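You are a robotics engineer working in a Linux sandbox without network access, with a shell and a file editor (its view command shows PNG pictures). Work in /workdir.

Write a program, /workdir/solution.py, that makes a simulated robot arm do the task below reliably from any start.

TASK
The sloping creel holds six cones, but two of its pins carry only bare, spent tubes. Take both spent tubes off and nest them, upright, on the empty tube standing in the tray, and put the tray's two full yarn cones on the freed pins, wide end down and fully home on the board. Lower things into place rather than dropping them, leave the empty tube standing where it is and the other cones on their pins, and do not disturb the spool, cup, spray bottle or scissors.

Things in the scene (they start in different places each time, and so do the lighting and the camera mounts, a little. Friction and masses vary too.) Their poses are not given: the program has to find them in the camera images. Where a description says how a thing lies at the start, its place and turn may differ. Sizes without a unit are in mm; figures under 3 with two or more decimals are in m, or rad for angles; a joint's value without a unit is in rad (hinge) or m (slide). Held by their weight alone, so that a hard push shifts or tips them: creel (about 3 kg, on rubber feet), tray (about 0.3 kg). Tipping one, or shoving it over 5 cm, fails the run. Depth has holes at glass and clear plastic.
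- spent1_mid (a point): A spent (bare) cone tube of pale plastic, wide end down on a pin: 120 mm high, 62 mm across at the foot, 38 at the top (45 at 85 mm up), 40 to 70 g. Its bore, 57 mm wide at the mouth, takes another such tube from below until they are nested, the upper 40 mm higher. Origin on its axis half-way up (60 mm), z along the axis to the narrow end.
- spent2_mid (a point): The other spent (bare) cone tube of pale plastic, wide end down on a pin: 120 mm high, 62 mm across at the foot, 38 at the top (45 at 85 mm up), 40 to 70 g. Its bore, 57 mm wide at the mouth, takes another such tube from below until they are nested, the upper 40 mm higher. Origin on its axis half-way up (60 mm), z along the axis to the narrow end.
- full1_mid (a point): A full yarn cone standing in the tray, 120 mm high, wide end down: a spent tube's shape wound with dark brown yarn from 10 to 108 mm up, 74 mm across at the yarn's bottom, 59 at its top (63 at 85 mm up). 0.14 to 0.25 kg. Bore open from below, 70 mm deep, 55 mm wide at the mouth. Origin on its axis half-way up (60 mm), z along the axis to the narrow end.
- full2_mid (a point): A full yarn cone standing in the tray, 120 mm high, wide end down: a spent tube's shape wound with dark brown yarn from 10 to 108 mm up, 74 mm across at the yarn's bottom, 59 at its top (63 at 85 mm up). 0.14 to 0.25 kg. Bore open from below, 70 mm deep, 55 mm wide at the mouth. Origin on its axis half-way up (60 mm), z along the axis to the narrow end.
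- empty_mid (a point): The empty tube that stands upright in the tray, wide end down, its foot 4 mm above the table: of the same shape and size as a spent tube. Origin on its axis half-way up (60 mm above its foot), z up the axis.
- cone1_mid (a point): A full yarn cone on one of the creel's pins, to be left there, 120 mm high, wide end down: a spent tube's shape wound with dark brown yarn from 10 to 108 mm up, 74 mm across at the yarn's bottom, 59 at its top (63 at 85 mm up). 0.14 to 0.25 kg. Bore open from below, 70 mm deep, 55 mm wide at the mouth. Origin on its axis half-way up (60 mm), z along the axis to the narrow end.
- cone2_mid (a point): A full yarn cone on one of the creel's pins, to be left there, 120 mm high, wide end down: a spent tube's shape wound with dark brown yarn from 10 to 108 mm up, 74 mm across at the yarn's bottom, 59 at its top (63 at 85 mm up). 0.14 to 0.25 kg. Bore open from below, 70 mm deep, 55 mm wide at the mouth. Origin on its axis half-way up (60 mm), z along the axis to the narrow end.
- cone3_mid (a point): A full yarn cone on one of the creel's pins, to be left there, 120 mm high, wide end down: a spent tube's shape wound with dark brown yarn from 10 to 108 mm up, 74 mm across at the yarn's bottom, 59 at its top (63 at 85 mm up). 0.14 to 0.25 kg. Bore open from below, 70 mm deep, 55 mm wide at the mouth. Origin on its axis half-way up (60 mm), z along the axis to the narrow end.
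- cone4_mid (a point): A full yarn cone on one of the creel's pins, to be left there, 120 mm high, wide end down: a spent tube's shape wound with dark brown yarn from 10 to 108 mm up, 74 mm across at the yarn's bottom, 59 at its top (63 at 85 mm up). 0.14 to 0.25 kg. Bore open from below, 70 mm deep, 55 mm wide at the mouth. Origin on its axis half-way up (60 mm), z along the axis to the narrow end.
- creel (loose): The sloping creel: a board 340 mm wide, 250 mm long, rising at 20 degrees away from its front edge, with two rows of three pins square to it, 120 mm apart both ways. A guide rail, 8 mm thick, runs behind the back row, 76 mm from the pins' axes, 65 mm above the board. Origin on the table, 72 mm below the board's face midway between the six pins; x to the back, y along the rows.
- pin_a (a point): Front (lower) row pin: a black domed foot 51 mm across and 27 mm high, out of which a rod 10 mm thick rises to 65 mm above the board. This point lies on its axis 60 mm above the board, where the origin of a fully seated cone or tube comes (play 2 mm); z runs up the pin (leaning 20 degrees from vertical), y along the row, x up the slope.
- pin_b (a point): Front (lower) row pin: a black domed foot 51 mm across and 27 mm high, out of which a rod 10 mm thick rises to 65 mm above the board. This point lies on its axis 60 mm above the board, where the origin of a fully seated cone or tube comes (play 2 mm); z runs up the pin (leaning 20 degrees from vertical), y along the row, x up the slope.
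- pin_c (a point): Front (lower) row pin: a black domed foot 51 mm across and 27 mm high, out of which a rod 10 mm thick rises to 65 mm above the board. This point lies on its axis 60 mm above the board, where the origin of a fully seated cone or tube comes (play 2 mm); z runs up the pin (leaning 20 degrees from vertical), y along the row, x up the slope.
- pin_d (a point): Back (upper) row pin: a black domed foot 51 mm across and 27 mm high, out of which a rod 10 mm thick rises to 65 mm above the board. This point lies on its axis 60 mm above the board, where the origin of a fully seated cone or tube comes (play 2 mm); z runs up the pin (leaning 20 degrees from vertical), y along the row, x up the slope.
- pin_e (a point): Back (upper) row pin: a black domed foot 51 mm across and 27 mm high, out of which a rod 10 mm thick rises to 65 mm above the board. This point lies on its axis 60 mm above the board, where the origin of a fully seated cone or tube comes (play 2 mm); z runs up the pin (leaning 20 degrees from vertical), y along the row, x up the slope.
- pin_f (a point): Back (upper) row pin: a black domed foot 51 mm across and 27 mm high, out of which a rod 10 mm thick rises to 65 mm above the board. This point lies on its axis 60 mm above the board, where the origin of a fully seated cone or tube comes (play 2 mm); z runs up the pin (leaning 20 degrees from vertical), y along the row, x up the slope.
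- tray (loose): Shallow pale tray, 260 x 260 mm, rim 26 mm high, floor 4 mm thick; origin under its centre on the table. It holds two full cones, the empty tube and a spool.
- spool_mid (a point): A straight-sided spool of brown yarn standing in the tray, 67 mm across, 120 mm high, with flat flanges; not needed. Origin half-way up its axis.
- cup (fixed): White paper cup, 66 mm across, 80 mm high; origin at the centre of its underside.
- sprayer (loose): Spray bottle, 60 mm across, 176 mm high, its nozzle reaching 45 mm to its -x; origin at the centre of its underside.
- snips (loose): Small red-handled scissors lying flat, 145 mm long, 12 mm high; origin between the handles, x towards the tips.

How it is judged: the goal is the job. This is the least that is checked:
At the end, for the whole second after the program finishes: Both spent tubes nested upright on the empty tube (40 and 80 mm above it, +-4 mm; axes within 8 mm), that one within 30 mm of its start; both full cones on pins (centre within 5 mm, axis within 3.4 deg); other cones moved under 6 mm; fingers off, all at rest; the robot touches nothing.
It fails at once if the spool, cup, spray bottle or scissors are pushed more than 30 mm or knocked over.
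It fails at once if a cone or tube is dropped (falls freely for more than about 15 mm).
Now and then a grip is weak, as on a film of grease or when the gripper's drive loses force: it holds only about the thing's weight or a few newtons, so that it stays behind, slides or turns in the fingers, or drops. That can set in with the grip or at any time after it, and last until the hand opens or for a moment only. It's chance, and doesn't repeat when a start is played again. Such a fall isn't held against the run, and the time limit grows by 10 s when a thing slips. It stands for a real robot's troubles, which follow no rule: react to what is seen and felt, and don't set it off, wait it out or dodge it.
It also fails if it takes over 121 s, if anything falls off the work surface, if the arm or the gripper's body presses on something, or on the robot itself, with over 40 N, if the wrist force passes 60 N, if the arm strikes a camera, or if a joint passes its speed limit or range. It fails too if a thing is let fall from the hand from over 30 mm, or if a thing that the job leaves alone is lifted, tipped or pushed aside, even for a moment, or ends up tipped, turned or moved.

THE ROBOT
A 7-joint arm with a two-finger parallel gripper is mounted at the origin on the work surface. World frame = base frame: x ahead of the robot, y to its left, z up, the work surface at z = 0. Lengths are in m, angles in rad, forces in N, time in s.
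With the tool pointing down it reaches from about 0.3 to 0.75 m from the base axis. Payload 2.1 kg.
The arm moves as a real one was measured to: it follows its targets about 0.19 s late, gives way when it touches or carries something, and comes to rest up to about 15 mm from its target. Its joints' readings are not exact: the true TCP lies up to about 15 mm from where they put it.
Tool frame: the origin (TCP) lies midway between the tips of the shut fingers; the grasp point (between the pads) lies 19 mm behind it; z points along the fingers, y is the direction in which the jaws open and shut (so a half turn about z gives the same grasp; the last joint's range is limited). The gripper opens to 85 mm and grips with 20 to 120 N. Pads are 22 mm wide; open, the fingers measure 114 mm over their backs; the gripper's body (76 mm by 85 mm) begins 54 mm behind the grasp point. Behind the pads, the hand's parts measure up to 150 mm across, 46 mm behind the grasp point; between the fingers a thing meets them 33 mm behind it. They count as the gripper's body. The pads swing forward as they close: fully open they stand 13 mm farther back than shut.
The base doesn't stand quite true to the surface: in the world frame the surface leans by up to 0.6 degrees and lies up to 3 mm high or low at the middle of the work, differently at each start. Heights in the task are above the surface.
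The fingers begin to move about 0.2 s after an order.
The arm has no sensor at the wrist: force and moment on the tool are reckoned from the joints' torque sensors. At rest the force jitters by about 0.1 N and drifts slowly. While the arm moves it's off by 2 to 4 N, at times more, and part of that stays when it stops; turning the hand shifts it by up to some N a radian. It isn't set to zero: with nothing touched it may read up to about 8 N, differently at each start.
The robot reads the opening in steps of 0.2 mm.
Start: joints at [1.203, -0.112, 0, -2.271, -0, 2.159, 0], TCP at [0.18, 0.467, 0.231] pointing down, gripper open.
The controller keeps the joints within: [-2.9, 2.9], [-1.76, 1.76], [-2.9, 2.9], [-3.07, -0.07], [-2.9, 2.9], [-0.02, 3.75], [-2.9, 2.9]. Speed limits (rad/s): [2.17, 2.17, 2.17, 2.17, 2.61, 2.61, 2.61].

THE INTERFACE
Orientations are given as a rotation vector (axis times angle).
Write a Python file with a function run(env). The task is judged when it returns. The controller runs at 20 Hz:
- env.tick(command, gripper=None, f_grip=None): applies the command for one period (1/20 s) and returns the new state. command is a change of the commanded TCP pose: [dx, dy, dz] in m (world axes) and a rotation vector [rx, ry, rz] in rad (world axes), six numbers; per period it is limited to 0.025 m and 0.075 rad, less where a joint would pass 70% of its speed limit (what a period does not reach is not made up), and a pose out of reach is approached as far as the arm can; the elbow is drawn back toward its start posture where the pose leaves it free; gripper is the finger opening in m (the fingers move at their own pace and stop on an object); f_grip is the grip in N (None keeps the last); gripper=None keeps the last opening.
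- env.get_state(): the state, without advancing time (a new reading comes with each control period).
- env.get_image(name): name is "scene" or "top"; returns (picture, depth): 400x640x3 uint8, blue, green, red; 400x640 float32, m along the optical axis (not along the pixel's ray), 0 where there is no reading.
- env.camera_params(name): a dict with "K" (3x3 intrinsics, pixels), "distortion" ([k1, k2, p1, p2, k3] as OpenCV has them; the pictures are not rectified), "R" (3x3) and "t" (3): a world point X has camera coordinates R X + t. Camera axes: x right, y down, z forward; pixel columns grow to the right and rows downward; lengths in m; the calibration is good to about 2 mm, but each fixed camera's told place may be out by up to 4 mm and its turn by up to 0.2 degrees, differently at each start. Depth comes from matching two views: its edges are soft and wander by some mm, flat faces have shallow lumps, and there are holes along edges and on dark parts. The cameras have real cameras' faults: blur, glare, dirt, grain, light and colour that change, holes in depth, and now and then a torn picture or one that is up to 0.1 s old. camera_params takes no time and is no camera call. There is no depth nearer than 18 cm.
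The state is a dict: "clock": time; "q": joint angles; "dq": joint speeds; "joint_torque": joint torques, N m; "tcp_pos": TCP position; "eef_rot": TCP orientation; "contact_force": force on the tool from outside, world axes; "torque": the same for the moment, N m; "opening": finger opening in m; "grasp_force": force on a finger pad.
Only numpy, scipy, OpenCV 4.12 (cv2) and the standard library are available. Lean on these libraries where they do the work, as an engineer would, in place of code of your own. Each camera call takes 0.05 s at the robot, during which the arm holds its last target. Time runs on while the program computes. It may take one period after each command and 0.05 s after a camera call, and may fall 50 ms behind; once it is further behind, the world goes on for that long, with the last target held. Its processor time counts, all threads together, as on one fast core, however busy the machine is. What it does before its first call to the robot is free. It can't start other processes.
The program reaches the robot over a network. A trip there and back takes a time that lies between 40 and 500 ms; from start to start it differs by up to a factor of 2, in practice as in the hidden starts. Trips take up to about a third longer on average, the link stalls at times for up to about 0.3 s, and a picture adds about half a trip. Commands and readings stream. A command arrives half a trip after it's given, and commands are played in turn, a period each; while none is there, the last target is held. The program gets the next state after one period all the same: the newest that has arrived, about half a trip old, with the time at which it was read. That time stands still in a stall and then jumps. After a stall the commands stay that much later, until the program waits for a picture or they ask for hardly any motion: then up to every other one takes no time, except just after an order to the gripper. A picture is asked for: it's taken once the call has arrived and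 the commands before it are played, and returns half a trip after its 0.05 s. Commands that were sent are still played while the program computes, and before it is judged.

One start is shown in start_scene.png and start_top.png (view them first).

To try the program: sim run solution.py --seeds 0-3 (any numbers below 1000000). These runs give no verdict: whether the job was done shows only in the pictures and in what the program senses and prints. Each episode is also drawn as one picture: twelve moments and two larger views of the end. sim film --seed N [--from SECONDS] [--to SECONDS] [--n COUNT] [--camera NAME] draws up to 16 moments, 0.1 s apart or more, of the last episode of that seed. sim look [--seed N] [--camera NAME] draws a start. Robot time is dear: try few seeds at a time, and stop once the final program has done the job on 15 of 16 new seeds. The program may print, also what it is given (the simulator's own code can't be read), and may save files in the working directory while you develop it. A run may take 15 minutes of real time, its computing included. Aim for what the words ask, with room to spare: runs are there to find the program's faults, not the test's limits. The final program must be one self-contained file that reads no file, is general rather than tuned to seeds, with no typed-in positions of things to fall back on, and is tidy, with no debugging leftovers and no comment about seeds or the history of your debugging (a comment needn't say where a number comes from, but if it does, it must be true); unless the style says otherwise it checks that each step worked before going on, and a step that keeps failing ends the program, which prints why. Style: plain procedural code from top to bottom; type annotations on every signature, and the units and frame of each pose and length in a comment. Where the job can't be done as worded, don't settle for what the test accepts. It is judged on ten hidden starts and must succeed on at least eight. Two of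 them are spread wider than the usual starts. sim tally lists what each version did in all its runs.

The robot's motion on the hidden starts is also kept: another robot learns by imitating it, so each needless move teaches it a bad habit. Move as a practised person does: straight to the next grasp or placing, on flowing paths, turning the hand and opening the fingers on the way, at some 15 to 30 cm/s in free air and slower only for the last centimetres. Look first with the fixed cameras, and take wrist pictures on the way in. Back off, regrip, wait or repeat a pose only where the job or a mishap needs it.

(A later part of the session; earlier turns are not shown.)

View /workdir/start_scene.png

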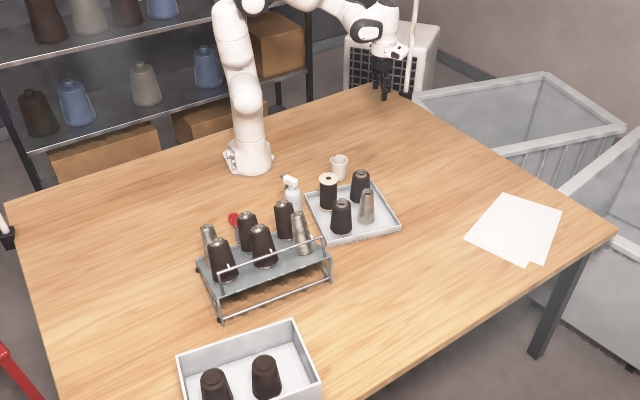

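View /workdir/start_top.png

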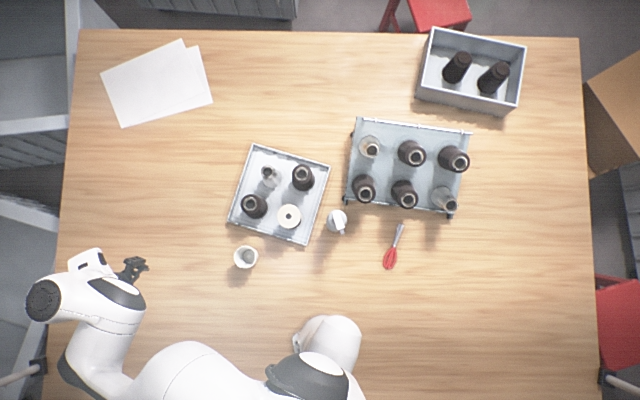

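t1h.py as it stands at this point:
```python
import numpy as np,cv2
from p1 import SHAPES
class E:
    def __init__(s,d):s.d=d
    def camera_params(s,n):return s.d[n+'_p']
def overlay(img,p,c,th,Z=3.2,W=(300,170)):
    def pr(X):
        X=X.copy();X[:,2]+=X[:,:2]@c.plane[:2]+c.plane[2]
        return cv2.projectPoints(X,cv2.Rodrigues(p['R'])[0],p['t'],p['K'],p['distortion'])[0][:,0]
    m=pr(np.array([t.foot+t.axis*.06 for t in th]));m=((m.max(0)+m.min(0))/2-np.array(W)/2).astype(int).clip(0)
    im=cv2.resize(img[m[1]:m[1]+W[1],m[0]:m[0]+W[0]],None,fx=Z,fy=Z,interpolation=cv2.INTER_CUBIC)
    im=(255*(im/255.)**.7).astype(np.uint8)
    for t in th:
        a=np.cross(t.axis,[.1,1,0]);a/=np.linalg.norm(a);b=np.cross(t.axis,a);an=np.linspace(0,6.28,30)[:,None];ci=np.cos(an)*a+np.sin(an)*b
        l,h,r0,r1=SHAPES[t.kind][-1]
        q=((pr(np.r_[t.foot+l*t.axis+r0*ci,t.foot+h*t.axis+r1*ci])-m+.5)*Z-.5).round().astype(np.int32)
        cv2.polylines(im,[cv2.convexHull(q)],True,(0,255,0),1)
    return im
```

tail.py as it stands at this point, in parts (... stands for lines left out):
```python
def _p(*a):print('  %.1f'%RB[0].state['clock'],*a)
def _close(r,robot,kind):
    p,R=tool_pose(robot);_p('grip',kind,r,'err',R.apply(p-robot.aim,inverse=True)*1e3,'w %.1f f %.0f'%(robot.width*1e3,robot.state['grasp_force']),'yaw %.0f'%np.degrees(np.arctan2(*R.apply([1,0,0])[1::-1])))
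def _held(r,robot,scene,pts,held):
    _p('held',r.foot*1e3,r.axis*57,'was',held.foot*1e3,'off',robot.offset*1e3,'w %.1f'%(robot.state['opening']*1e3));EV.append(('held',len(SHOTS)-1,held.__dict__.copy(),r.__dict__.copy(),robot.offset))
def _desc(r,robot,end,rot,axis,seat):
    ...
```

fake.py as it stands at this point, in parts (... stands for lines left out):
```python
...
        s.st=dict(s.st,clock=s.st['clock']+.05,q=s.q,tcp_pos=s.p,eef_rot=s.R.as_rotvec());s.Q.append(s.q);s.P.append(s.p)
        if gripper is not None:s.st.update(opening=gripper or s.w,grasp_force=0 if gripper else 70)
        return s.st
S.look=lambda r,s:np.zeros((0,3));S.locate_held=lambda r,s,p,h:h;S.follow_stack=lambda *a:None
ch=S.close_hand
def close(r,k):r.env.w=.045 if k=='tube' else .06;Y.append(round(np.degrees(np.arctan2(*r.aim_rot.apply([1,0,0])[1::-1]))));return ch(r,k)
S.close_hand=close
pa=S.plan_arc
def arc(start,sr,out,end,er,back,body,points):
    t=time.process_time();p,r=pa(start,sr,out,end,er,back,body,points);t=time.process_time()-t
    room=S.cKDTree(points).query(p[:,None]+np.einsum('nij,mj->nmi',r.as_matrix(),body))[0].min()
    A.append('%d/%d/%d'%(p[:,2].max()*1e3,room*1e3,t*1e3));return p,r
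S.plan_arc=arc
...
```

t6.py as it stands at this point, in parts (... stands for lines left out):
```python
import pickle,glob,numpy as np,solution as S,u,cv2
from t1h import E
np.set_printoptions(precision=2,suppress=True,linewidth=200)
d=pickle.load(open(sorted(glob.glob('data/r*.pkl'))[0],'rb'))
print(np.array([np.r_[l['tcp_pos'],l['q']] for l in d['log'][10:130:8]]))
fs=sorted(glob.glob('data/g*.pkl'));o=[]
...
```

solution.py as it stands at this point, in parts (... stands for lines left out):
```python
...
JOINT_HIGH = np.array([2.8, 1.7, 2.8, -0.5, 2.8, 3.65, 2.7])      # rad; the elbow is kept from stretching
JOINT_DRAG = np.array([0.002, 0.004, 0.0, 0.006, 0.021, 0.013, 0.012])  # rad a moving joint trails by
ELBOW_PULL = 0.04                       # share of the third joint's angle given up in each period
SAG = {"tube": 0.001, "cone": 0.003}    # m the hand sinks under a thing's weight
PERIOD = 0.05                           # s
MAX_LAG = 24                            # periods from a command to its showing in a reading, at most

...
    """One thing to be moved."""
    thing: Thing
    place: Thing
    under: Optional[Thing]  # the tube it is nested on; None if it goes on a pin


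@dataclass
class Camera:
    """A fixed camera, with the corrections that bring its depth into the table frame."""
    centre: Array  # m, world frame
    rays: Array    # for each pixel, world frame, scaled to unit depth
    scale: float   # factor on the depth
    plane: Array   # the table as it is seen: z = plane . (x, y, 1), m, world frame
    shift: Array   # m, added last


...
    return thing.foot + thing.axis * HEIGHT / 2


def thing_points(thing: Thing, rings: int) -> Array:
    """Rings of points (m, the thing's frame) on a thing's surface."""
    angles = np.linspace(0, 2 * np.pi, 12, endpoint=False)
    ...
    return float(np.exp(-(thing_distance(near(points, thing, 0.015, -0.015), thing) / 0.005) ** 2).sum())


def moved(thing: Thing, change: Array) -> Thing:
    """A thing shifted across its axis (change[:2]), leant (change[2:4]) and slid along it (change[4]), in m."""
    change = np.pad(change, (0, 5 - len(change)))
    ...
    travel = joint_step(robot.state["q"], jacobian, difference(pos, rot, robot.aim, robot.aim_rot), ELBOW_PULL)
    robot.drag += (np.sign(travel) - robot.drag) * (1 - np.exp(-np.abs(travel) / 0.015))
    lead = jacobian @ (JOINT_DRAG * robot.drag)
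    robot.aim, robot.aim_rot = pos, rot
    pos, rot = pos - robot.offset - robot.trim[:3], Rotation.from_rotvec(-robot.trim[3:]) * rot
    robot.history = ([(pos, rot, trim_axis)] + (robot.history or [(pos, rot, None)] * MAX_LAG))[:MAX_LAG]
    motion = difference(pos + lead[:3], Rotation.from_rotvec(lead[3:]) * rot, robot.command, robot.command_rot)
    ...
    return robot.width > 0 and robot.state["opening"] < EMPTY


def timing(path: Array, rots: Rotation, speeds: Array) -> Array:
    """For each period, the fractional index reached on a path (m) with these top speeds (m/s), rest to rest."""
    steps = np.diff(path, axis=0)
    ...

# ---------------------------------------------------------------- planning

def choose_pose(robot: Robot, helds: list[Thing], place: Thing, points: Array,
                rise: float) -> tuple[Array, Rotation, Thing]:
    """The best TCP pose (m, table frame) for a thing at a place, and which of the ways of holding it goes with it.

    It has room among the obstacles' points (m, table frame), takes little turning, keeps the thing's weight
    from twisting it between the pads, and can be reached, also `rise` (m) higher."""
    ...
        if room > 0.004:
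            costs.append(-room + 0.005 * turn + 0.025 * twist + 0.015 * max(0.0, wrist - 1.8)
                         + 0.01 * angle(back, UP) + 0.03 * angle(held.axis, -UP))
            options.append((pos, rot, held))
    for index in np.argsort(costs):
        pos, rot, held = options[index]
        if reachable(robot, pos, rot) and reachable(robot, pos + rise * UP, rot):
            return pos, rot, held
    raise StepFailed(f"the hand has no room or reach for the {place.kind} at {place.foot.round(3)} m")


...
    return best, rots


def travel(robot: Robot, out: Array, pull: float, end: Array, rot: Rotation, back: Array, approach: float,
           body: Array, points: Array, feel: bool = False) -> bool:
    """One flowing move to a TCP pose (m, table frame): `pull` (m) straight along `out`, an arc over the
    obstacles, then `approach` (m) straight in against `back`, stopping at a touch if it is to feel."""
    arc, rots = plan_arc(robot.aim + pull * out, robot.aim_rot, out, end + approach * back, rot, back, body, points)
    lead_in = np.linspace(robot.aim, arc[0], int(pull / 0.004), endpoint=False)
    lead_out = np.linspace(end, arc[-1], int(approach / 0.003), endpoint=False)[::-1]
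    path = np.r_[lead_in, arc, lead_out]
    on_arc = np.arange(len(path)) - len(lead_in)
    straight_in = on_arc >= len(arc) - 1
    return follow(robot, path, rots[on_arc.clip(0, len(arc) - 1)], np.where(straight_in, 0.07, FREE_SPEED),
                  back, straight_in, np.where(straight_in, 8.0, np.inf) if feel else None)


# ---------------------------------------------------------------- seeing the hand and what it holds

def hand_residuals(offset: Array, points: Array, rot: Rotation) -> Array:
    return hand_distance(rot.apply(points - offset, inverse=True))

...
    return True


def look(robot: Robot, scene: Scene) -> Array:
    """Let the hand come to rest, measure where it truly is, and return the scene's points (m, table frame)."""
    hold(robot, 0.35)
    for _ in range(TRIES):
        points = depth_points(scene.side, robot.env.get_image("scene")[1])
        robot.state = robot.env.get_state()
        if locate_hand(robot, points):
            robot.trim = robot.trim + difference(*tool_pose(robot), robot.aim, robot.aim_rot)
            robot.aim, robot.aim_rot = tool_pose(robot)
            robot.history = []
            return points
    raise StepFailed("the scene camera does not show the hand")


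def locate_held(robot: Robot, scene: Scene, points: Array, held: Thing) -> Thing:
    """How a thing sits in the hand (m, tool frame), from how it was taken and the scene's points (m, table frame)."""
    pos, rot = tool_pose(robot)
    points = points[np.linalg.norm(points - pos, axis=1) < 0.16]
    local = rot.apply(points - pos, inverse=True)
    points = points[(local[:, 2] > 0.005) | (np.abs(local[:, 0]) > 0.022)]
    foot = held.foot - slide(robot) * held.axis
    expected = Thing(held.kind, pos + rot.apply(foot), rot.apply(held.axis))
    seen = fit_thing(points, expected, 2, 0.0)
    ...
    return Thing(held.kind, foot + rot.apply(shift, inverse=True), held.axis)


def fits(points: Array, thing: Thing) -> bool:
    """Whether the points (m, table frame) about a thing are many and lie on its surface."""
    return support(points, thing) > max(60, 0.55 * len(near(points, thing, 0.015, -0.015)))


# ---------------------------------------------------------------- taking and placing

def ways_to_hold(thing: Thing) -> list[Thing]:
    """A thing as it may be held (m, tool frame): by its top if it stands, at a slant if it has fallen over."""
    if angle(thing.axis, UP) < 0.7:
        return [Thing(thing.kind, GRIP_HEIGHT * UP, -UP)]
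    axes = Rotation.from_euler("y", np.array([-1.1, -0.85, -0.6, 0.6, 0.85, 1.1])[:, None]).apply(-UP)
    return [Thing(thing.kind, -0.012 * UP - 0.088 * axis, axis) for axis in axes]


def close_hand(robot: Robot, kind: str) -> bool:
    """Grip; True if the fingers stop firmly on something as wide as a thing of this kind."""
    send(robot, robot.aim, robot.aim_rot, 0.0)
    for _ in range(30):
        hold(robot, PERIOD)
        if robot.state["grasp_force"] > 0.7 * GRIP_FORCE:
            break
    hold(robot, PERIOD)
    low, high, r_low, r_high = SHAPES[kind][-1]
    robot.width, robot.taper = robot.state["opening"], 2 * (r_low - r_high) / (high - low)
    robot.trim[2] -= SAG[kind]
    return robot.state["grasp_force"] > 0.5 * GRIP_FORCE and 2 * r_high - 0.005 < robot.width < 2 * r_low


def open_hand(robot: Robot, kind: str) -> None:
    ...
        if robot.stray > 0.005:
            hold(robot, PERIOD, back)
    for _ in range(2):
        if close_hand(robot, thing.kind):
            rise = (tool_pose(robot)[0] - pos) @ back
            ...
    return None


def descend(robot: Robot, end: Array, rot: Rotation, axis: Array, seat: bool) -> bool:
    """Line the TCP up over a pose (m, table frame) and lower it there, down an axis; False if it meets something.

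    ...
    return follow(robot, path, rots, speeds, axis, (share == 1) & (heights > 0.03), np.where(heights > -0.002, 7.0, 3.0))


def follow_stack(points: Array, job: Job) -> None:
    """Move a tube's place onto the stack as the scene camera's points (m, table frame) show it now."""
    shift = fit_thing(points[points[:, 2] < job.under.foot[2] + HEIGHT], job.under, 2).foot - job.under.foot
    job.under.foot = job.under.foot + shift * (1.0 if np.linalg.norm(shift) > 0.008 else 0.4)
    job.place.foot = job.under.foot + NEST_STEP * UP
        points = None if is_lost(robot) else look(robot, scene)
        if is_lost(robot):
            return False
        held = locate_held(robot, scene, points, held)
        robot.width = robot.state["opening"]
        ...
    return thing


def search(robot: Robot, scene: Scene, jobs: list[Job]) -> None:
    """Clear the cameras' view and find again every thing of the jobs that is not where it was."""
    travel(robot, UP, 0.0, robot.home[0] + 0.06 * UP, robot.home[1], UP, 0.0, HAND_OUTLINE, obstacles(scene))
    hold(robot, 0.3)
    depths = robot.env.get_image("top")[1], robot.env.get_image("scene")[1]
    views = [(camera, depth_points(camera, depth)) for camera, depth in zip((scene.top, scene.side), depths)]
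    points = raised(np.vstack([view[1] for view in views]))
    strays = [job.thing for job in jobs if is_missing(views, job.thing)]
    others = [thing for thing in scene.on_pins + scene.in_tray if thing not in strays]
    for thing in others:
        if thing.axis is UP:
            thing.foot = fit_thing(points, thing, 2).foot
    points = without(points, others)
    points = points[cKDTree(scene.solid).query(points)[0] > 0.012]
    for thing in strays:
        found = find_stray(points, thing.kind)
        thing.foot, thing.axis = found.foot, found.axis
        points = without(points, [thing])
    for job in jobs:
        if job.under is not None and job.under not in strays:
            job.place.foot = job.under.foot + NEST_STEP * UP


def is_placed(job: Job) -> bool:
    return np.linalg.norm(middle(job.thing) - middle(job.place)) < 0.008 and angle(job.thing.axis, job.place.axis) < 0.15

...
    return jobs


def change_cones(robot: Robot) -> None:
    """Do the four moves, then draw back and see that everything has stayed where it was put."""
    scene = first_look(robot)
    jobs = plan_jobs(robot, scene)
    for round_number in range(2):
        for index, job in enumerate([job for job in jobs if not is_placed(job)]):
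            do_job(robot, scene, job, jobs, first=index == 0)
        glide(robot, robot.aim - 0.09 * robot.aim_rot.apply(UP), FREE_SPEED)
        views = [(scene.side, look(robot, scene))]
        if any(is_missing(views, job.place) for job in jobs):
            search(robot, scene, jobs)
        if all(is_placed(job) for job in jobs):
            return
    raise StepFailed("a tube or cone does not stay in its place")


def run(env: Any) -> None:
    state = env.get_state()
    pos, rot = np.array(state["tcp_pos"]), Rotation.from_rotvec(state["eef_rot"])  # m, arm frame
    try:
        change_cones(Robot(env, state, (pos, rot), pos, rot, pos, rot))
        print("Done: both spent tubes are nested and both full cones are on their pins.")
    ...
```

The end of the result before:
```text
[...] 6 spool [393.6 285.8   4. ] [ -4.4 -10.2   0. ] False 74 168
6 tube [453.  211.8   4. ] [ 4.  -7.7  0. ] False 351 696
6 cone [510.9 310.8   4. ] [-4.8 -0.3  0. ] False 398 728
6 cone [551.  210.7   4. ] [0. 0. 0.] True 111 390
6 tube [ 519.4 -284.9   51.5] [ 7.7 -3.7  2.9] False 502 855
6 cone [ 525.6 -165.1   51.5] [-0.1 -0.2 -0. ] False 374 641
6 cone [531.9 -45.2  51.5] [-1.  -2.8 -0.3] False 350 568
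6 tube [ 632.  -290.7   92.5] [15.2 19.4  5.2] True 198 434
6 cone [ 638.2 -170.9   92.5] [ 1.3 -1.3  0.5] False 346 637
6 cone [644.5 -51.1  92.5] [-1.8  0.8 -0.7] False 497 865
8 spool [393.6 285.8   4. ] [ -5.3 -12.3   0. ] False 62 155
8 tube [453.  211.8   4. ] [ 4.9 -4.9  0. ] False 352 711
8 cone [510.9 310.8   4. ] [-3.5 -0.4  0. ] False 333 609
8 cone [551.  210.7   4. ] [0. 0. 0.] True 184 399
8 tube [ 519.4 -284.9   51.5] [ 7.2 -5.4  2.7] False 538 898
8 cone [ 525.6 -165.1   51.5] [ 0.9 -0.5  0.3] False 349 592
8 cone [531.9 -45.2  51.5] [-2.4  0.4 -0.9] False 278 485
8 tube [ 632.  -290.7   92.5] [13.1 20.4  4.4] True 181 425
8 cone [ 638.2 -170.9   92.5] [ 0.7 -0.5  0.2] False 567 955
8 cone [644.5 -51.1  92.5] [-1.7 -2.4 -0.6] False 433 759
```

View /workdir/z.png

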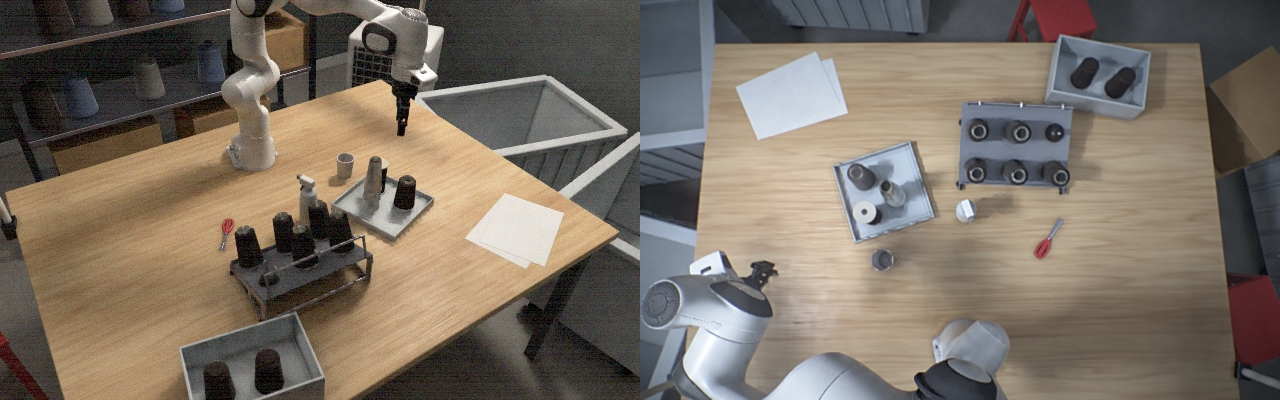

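```bash
cd /workdir; cat > ed.py <<'E'
s=open('solution.py').read()
def rep(a,b):
    global s
    assert s.count(a)==1,(s.count(a),a);s=s.replace(a,b)
def fn(name,new):
    global s
    i=s.index('def '+name+'(');j=s.find('\n\n\n',i);j=len(s)-1 if j<0 else j
    s=s[:i]+new.strip('\n')+s[j:] if new else s[:i]+s[j+3:]
def save():open('solution.py','w').write(s)
E
python3 - <<'E'
exec(open('ed.py').read())
rep('''SAG = {"tube": 0.001, "cone": 0.003}    # m the hand sinks under a thing's weight\n''','')
rep('''None if it goes on a pin
''','''None if it goes on a pin
    done: bool = False


@dataclass
class Grasp:
    """A pose of the hand together with the thing in it."""
    pos: Array     # m, table frame: the TCP
    rot: Rotation  # tool frame to table frame
    held: Thing    # m, tool frame
''')
rep('''    robot.aim, robot.aim_rot = pos, rot
    pos, rot = pos - robot.offset''','''    if trim_axis is None:
        robot.trim = robot.trim * np.exp(-np.linalg.norm(pos - robot.aim) / 0.2)  # it only holds nearby
    robot.aim, robot.aim_rot = pos, rot
    pos, rot = pos - robot.offset''')
rep('''def timing(''','''def is_weak(robot: Robot) -> bool:
    """Whether the grip has lost its force or lets the thing slide."""
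    return robot.width > 0 and (robot.state["grasp_force"] < 0.5 * GRIP_FORCE or slide(robot) > 0.008)


def timing(''')
fn('follow','''
def follow(robot: Robot, path: Array, rots: Rotation, speeds: Array, axis: Array = UP,
           trimmed: range = range(0), stop_forces: Optional[Array] = None, weak_stop: int = 0) -> bool:
    """Move the TCP along a path (m, table frame); False if the move is cut short.

    At the `trimmed` points the error across `axis` is corrected. The move stops if the held thing is lost,
    if its grip is weak before the point `weak_stop`, or if the force along the axis rises by the point's
    stop force (N). On moves that feel for no force, a thing that slides is kept at its planned height."""
    indices = timing(path, rots, speeds)
    knots = np.arange(len(path))
    poses = zip(interp1d(knots, path, axis=0)(indices), Slerp(knots, rots)(indices))
    forces, lift = [], 0.0
    for index, (pos, rot) in zip(map(int, indices), poses):
        if is_lost(robot) or (index < weak_stop and is_weak(robot)):
            return False
        if stop_forces is None:
            lift += np.clip(slide(robot) - lift, 0, 0.004)
        send(robot, pos - lift * rot.apply(UP), rot, None, axis if index in trimmed else None)
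        if stop_forces is not None and np.isfinite(stop_forces[index]):
            forces.append(robot.state["contact_force"] @ axis)
            if len(forces) > 8 and np.median(forces[-3:]) - np.median(forces[:-3]) > stop_forces[index]:
                return False
    return True
''')
fn('glide','''
def glide(robot: Robot, end: Array, speed: float) -> None:
    """Move the TCP straight to a point (m, table frame) at up to a speed (m/s)."""
    follow(robot, np.linspace(robot.aim, end, 20), Rotation.concatenate([robot.aim_rot] * 20), np.full(20, speed))


def descend(robot: Robot, end: Array, rot: Rotation, axis: Array, seat: bool) -> bool:
    """Line the TCP up over a pose (m, table frame) and lower it there, down an axis; False if it is stopped.

    To seat a thing it goes on slowly past the pose, so that it stops when the thing is felt to bear."""
    start = (robot.aim - end) @ axis
    if not seat and start < 0.003:
        return True
    heights = np.linspace(start, -0.03 if seat else 0.0, 120)  # m above the pose
    share = np.sin(np.pi / 2 * np.clip((start - heights) / min(0.014, start), 0, 1)) ** 2
    path = end + np.outer(heights, axis) + np.outer(1 - share, across(robot.aim - end, axis))
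    rots = Slerp([0, 1], Rotation.concatenate([robot.aim_rot, rot]))(share)
    if seat:
        speeds = np.minimum(np.interp(heights, (0.0, 0.025), (0.018, 0.1)),
                            np.interp(start - heights, (0.025, 0.04), (0.05, 0.1)))
    else:
        speeds = np.interp(heights, (0.0, 0.03), (0.04, 0.08))
    trimmed = range(np.sum(share < 1), np.sum(heights > (0.025 if seat else 0.0)))
    return follow(robot, path, rots, speeds, axis, trimmed, np.where(heights < -0.002, 3.0, 7.0))
''')
i=s.index('def descend(',s.index('def pick('));j=s.index('\n\n\n',i);s=s[:i]+s[j+3:]
rep('''def choose_pose(robot: Robot, helds: list[Thing], place: Thing, points: Array,
                rise: float) -> tuple[Array, Rotation, Thing]:
    """The best TCP pose (m, table frame) for a thing at a place, and which of the ways of holding it goes with it.
''','''def choose_grasp(robot: Robot, helds: list[Thing], place: Thing, points: Array, rise: float) -> Grasp:
    """The best pose of the hand that has a thing at a place, holding it in one of these ways (m, tool frame).
''')
rep("options.append((pos, rot, held))","options.append(Grasp(pos, rot, held))")
rep('''    for index in np.argsort(costs):
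        pos, rot, held = options[index]
        if reachable(robot, pos, rot) and reachable(robot, pos + rise * UP, rot):
            return pos, rot, held
''','''    for grasp in (options[index] for index in np.argsort(costs)):
        if reachable(robot, grasp.pos, grasp.rot) and reachable(robot, grasp.pos + rise * UP, grasp.rot):
            return grasp
''')
fn('travel','''
def travel(robot: Robot, out: Array, pull: float, end: Array, rot: Rotation, back: Array, approach: float,
           body: Array, points: Array) -> bool:
    """One flowing move to a TCP pose (m, table frame): `pull` (m) straight along `out`, an arc over the
    obstacles (see plan_arc), then `approach` (m) straight in against `back`.

    False if a grip proves weak during the pull, the held thing is lost, or the approach meets something."""
    arc, rots = plan_arc(robot.aim + pull * out, robot.aim_rot, out, end + approach * back, rot, back, body, points)
    lead_in = np.linspace(robot.aim, arc[0], int(pull / 0.004), endpoint=False)
    lead_out = np.linspace(end, arc[-1], int(approach / 0.003), endpoint=False)[::-1]
    path = np.r_[lead_in, arc, lead_out]
    on_arc = np.arange(len(path)) - len(lead_in)
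    straight_in = on_arc >= len(arc) - 1
    return follow(robot, path, rots[on_arc.clip(0, len(arc) - 1)], np.where(straight_in, 0.07, FREE_SPEED), back,
                  range(np.sum(~straight_in), len(path)), np.where(straight_in, 8.0, np.inf) if approach else None,
                  len(lead_in))
''')
fn('look','''
def look(robot: Robot, scene: Scene) -> Array:
    """Let the hand come to rest, measure where it truly is, and return the scene's points (m, table frame)."""
    hold(robot, 0.35)
    for _ in range(TRIES):
        points = depth_points(scene.side, robot.env.get_image("scene")[1])
        robot.state = robot.env.get_state()
        if locate_hand(robot, points):
            break
    else:
        raise StepFailed("the scene camera does not show the hand")
    error = difference(*tool_pose(robot), robot.aim, robot.aim_rot)
    if np.linalg.norm(error[:3]) > 0.02:  # more than friction explains: the controller left part of a move undone
        robot.aim, robot.command = robot.aim + error[:3], robot.command + error[:3]
        error[:3] = 0
    error[:3] = 0.8 * across(error[:3], robot.aim_rot.apply(UP))
    robot.trim = robot.trim + error
    robot.aim, robot.aim_rot = robot.aim + error[:3], Rotation.from_rotvec(error[3:]) * robot.aim_rot
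    robot.history = []
    return points
''')
fn('locate_held','''
def locate_held(robot: Robot, scene: Scene, points: Array, thing: Thing, held: Thing) -> Thing:
    """How a thing sits in the hand (m, tool frame), from how it sat and from the scene's points (m, table frame)."""
    pos, rot = tool_pose(robot)
    others = [other for other in scene.on_pins + scene.in_tray if other is not thing]
    points = without(points[np.linalg.norm(points - pos, axis=1) < 0.16], others)
    local = rot.apply(points - pos, inverse=True)
    points = points[(local[:, 2] > 0.005) | (np.abs(local[:, 0]) > 0.022)]  # not the fingers
    foot = held.foot - slide(robot) * held.axis
    expected = Thing(held.kind, pos + rot.apply(foot), rot.apply(held.axis))
    seen = fit_thing(points, expected, 2, 0.0)
    shift = seen.foot - expected.foot
    if slide(robot) or np.linalg.norm(shift) > 0.007 or angle(held.axis, -UP) > 0.1 or not fits(points, seen):
        turns = [rot * Rotation.from_euler("y", turn) for turn in (-0.5, 0.0, 0.5)]
        free = best_fit(points, [Thing(held.kind, pos + turn.apply(foot), turn.apply(held.axis)) for turn in turns])
        if angle(free.axis, expected.axis) > TILT or abs((free.foot - expected.foot) @ free.axis) > 0.01:
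            return Thing(held.kind, rot.apply(free.foot - pos, inverse=True), rot.apply(free.axis, inverse=True))
    view = unit(across(seen.foot - scene.side.centre, seen.axis))
    shift -= 0.5 * (shift @ view) * view  # along the line of sight, depth is no better than the grasp itself
    return Thing(held.kind, foot + rot.apply(shift, inverse=True), held.axis)
''')
fn('fits','')
rep('''def moved(''','''def fits(points: Array, thing: Thing) -> bool:
    """Whether the points (m, table frame) about a thing are many and lie on its surface."""
    points = near(points, thing, 0.015)
    return support(points, thing) > max(60, 0.45 * len(points))


def moved(''')
rep("TRIES = 4\n","TILT = 0.17          # rad: the least lean of a tube or cone that depth shows for certain\nTRIES = 4\n")
fn('close_hand','''
def close_hand(robot: Robot, kind: str) -> bool:
    """Grip; True if the fingers stop on something as wide as a thing of this kind."""
    send(robot, robot.aim, robot.aim_rot, 0.0)
    for _ in range(30):
        hold(robot, PERIOD)
        if robot.state["grasp_force"] > 0.7 * GRIP_FORCE:
            break
    hold(robot, PERIOD)
    low, high, r_low, r_high = SHAPES[kind][-1]
    robot.width, robot.taper = robot.state["opening"], 2 * (r_low - r_high) / (high - low)
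    return 2 * r_high - 0.006 < robot.width < 2 * r_low
''')
fn('open_hand','''
def open_hand(robot: Robot) -> None:
    """Open the fingers, and go on once they have begun to part."""
    width, robot.width = robot.state["opening"], 0.0
    send(robot, robot.aim, robot.aim_rot, OPEN)
    for _ in range(40):
        hold(robot, PERIOD)
        if robot.state["opening"] > min(width + 0.004, OPEN - 0.002):
            return
    raise StepFailed("the gripper does not open")
''')
fn('pick','''
def reach_for(robot: Robot, scene: Scene, thing: Thing, retreat: float, look_first: bool) -> Optional[Grasp]:
    """Draw the open hand back by `retreat` (m) and put it round a thing; None if it meets something."""
    grasp = choose_grasp(robot, ways_to_hold(thing), thing, obstacles(scene, thing), PULL)
    pos, rot, back = grasp.pos, grasp.rot, -grasp.rot.apply(UP)
    out = -robot.aim_rot.apply(UP) if retreat else unit(pos + 0.2 * back - robot.aim)
    if look_first:
        travel(robot, out, retreat, pos + (APPROACH + 0.01) * back, rot, back, 0.0, HAND_OUTLINE, obstacles(scene))
        look(robot, scene)
        arrived = descend(robot, pos, rot, back, False)
    else:
        arrived = travel(robot, out, retreat, pos, rot, back, APPROACH, HAND_OUTLINE, obstacles(scene))
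    for _ in range(20):
        if arrived and robot.stray > 0.006:
            hold(robot, PERIOD, back)
    return grasp if arrived else None


def lift_direction(thing: Thing) -> Array:
    """The way a thing comes free: along its axis if it stands, straight up if it lies."""
    return UP if is_lying(thing) else thing.axis
''')
rep("    if angle(thing.axis, UP) < 0.7:\n        return [Thing","    if not is_lying(thing):\n        return [Thing")
rep("def thing_points(",'''def is_lying(thing: Thing) -> bool:
    return angle(thing.axis, UP) > 0.7


def thing_points(''')
fn('deliver','''
def deliver(robot: Robot, scene: Scene, job: Job, grasp: Grasp) -> bool:
    """Carry a thing just gripped to its place, seat it and let go; False if the grip fails at once or loses it."""
    thing, place = job.thing, job.place
    held = Thing(thing.kind, grasp.held.foot + (grasp.pos - tool_pose(robot)[0]) @ grasp.rot.apply(UP) * UP,
                 grasp.held.axis)
    entry = HOVER + (PIN_LENGTH if job.under is None else HEIGHT - NEST_STEP)  # m above the seat
    out, pull, rot, lined_up = lift_direction(thing), PULL, grasp.rot, False
    for _ in range(TRIES + 1):
        if lined_up:
            glide(robot, place.foot + entry * place.axis - rot.apply(held.foot), 0.15)
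        else:
            goal = choose_grasp(robot, [held], place, obstacles(scene, thing, job.under), entry)
            rot = goal.rot
            if not travel(robot, out, pull, goal.pos + entry * place.axis, rot, place.axis, 0.0,
                          np.r_[HAND_OUTLINE, thing_points(held, 3)], obstacles(scene, thing)):
                return False
        points = look(robot, scene)
        if is_lost(robot):
            return False
        held = locate_held(robot, scene, points, thing, held)
        robot.width = robot.state["opening"]
        if job.under is not None:
            follow_stack(scene, points, job)
        lined_up = angle(rot.apply(held.axis), place.axis) < TILT
        if not lined_up:
            print(f"the {thing.kind} has turned in the fingers")
            out, pull = place.axis, 0.0
            continue
        seat = place.foot - rot.apply(held.foot)
        felt = not descend(robot, seat, rot, place.axis, True)
        if is_lost(robot):
            return False
        pos = tool_pose(robot)[0]
        if felt and (pos - seat) @ place.axis - slide(robot) < 0.010:
            robot.aim = robot.aim + 0.7 * ((pos - robot.aim) @ place.axis) * place.axis  # ease the pressure
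            open_hand(robot)
            thing.foot, thing.axis, job.done = place.foot, place.axis, True
            return True
        print(f"the {thing.kind} was not felt to go home")
    raise StepFailed(f"the {thing.kind} will not go home at {place.foot.round(3)} m")
''')
rep('''def follow_stack(points: Array, job: Job) -> None:
    """Move a tube's place onto the stack as the scene camera's points (m, table frame) show it now."""
''','''def follow_stack(scene: Scene, points: Array, job: Job) -> None:
    """Move a tube's place onto the stack as the scene camera's points (m, table frame) show it now."""
    if is_missing([(scene.side, points)], job.under):
        raise StepFailed("the tube to nest on no longer stands in its place")
''')
fn('search','''
def search(robot: Robot, scene: Scene, jobs: list[Job]) -> None:
    """Clear the cameras' view and find again every thing of the jobs that is not where it was."""
    away = -robot.aim_rot.apply(UP)
    travel(robot, away, 0.0, robot.home[0] + 0.06 * UP, robot.home[1], UP, 0.0, HAND_OUTLINE, obstacles(scene))
    hold(robot, 0.3)
    depths = robot.env.get_image("top")[1], robot.env.get_image("scene")[1]
    views = [(camera, depth_points(camera, depth)) for camera, depth in zip((scene.top, scene.side), depths)]
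    points = raised(np.vstack([view[1] for view in views]))
    for job in jobs:
        if not job.done and fits(points, seen := fit_thing(points, job.thing, 2)):
            job.thing.foot = seen.foot
    strays = [job.thing for job in jobs if is_missing(views, job.thing)]
    points = without(points, [thing for thing in scene.on_pins + scene.in_tray if thing not in strays])
    points = points[cKDTree(scene.solid).query(points)[0] > 0.012]
    for job in jobs:
        if job.thing in strays:
            found = find_stray(points, job.thing.kind)
            points = without(points, [found])
            job.done = (np.linalg.norm(middle(found) - middle(job.place)) < 0.007
                        and angle(found.axis, job.place.axis) < TILT)
            found = job.place if job.done else found
            job.thing.foot, job.thing.axis = found.foot, found.axis
''')
fn('is_placed','''
def put_back(robot: Robot, thing: Thing, grasp: Grasp) -> bool:
    """Lower a weakly held thing to where it was taken and open the hand; True if the hand is round it again."""
    descend(robot, grasp.pos, grasp.rot, lift_direction(thing), False)
    kept = not is_lost(robot)
    open_hand(robot)
    return kept and descend(robot, grasp.pos, grasp.rot, lift_direction(thing), False)


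def find_again(robot: Robot, scene: Scene, thing: Thing, jobs: list[Job]) -> None:
    """After a miss or a loss: free the hand and see if the thing is still where it was, else search for it."""
    if robot.width:
        open_hand(robot)
    if np.linalg.norm(robot.aim - middle(thing)) < 0.09:
        glide(robot, robot.aim - APPROACH * robot.aim_rot.apply(UP), 0.15)
    hold(robot, 0.3)
    points = look(robot, scene)
    seen = fit_thing(points, thing, 2)
    if is_lying(thing) or is_missing([(scene.side, points)], thing) or not fits(points, seen):
        search(robot, scene, jobs)
    else:
        thing.foot = (thing.foot + seen.foot) / 2 if np.linalg.norm(seen.foot - thing.foot) < 0.008 else seen.foot
''')
fn('do_job','''
def do_job(robot: Robot, scene: Scene, job: Job, jobs: list[Job], after_placing: bool) -> None:
    """Move one thing to its place, gripping it anew if the grip is weak and fetching it if it is lost."""
    thing = job.thing
    grasp = reach_for(robot, scene, thing, RETREAT if after_placing else 0.0, look_first=not after_placing)
    for _ in range(TRIES):
        if grasp is None or not close_hand(robot, thing.kind):
            print(f"the hand missed the {thing.kind}")
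        elif deliver(robot, scene, job, grasp):
            return
        elif is_lost(robot):
            print(f"the {thing.kind} slipped out of the fingers")
        else:
            print(f"the grip on the {thing.kind} is weak")
            if put_back(robot, thing, grasp):
                continue
        find_again(robot, scene, thing, jobs)
        if job.done:
            return
        grasp = reach_for(robot, scene, thing, 0.0, look_first=True)
    raise StepFailed(f"the {thing.kind} could not be brought to its place in {TRIES} tries")
''')
fn('change_cones','''
def change_cones(robot: Robot) -> None:
    """Do the four moves, then draw back and see that everything has stayed where it was put."""
    scene = first_look(robot)
    jobs = plan_jobs(robot, scene)
    for _ in range(2):
        for index, job in enumerate([job for job in jobs if not job.done]):
            do_job(robot, scene, job, jobs, after_placing=index > 0)
        glide(robot, robot.aim - 0.09 * robot.aim_rot.apply(UP), FREE_SPEED)
        views = [(scene.side, look(robot, scene))]
        if any(is_missing(views, job.place) for job in jobs):
            search(robot, scene, jobs)
        if all(job.done for job in jobs):
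            return
    raise StepFailed("a tube or cone does not stay in its place")
''')
save()
t=open('tail.py').read().replace("pts,held):","pts,thing,held):");open('tail.py','w').write(t)
t=open('fake.py').read().replace("lambda r,s,p,h:h","lambda r,s,p,t,h:h").replace("S.close_hand=close","S.close_hand=close\nde=S.descend\ndef des(r,e,ro,a,seat):\n    de(r,e,ro,a,False);return not seat\nS.descend=des");open('fake.py','w').write(t)
E
OMP_NUM_THREADS=1 python3 fake.py | cut -c1-100 | tail -4
cat > t8.py <<'E'
# free-fit statistics on logged hover pictures
import pickle,glob,numpy as np,solution as S,sys
from t1h import *
from scipy.spatial.transform import Rotation as Ro
np.set_printoptions(precision=1,suppress=True,linewidth=200)
for f in sorted(glob.glob('data/r*.pkl'))[int(sys.argv[1]):]:
    d=pickle.load(open(f,'rb'));sh=d['shots'];sc=S.survey(E(d),sh[0]['depth'],sh[1]['depth'])
    u=[t for t in sc.in_tray if t.kind=='tube'][0];n=0
    for _,k,was,now,off in d['ev']:
        st=sh[k]['s'];pos=st['tcp_pos']+off;rot=Ro.from_rotvec(st['eef_rot']);P=S.depth_points(sc.side,sh[k]['depth']);h=S.Thing(**was)
        oth=[t for t in sc.on_pins if t.kind=='cone']+sc.in_tray+([S.Thing('tube',u.foot+.04*S.UP,S.UP)] if n>=2 else []);n+=1
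        P=S.without(P[np.linalg.norm(P-pos,axis=1)<.16],oth);l=rot.apply(P-pos,inverse=True);P=P[(l[:,2]>.005)|(abs(l[:,0])>.022)]
        ex=S.Thing(h.kind,pos+rot.apply(h.foot),rot.apply(h.axis));seen=S.fit_thing(P,ex,2,0.)
        fr=S.best_fit(P,[S.Thing(h.kind,pos+t.apply(h.foot),t.apply(h.axis)) for t in[rot*Ro.from_euler('y',a) for a in(-.5,0,.5)]]);Q=S.near(P,seen,.015)
        print(h.kind,rot.apply(seen.foot-ex.foot,inverse=True)[:2]*1e3,'fit %.2f'%(S.support(Q,seen)/len(Q)),len(Q),'tilt',rot.apply(fr.axis,inverse=True)[:2]*57,'dz %.1f'%((fr.foot-ex.foot)@fr.axis*1e3),'gain %.2f'%(S.support(P,fr)/S.support(P,seen)))
E
python3 t8.py 2
```

```text
Done: both spent tubes are nested and both full cones are on their pins.
  t 28.2 [50, 50, 50, 40] 237/41/1 243/25/2 185/27/1 216/52/2 228/21/1 340/25/6 241/27/2 303/33/7 q4
Done: both spent tubes are nested and both full cones are on their pins.
  t 30.6 [50, 80, 50, 80] 246/41/1 317/25/9 196/27/2 332/36/13 223/20/1 306/25/6 218/27/1 330/38/15 
tube [-2.2 -2.8] fit 0.79 225 tilt [0.1 4.8] dz -5.7 gain 1.05
cone [-2.5 -3.3] fit 0.67 303 tilt [1.5 1.4] dz -0.5 gain 1.01
tube [-1.3 -1.6] fit 0.73 259 tilt [-0.3 -1.1] dz -6.0 gain 1.01
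cone [-1.  -4.8] fit 0.72 313 tilt [0.1 1.5] dz -0.2 gain 1.00
tube [-2.8 -2. ] fit 0.71 174 tilt [2.5 5.1] dz -0.0 gain 1.04
cone [ 4.3 -2.2] fit 0.68 328 tilt [-3.   1.9] dz -4.4 gain 1.03
tube [ 3.3 -5. ] fit 0.71 173 tilt [5.4 2.4] dz -1.8 gain 1.02
cone [ 1.1 -2.2] fit 0.73 394 tilt [-3.2 -0. ] dz -2.9 gain 1.02
tube [ 6.7 -5.7] fit 0.78 346 tilt [0.6 2.3] dz -4.5 gain 1.02
cone [-2.3 -5.5] fit 0.71 288 tilt [-2.7  3.1] dz -3.6 gain 1.01
tube [ 3.2 -1.3] fit 0.82 291 tilt [-0.6  2.4] dz -6.7 gain 1.01
cone [-4.3 -2.2] fit 0.70 221 tilt [-3.1  4.1] dz -5.3 gain 1.03
tube [ 7.  -1.4] fit 0.69 186 tilt [0.7 0.1] dz -0.6 gain 1.00
cone [-3.4 -3.6] fit 0.69 356 tilt [ 0.3 -3.3] dz -4.4 gain 1.03
tube [-4.2 -2.6] fit 0.75 219 tilt [-1.1  5.2] dz -0.4 gain 1.04
cone [ 2.5 -1.4] fit 0.71 358 tilt [-4.2  3.8] dz -8.1 gain 1.07
```

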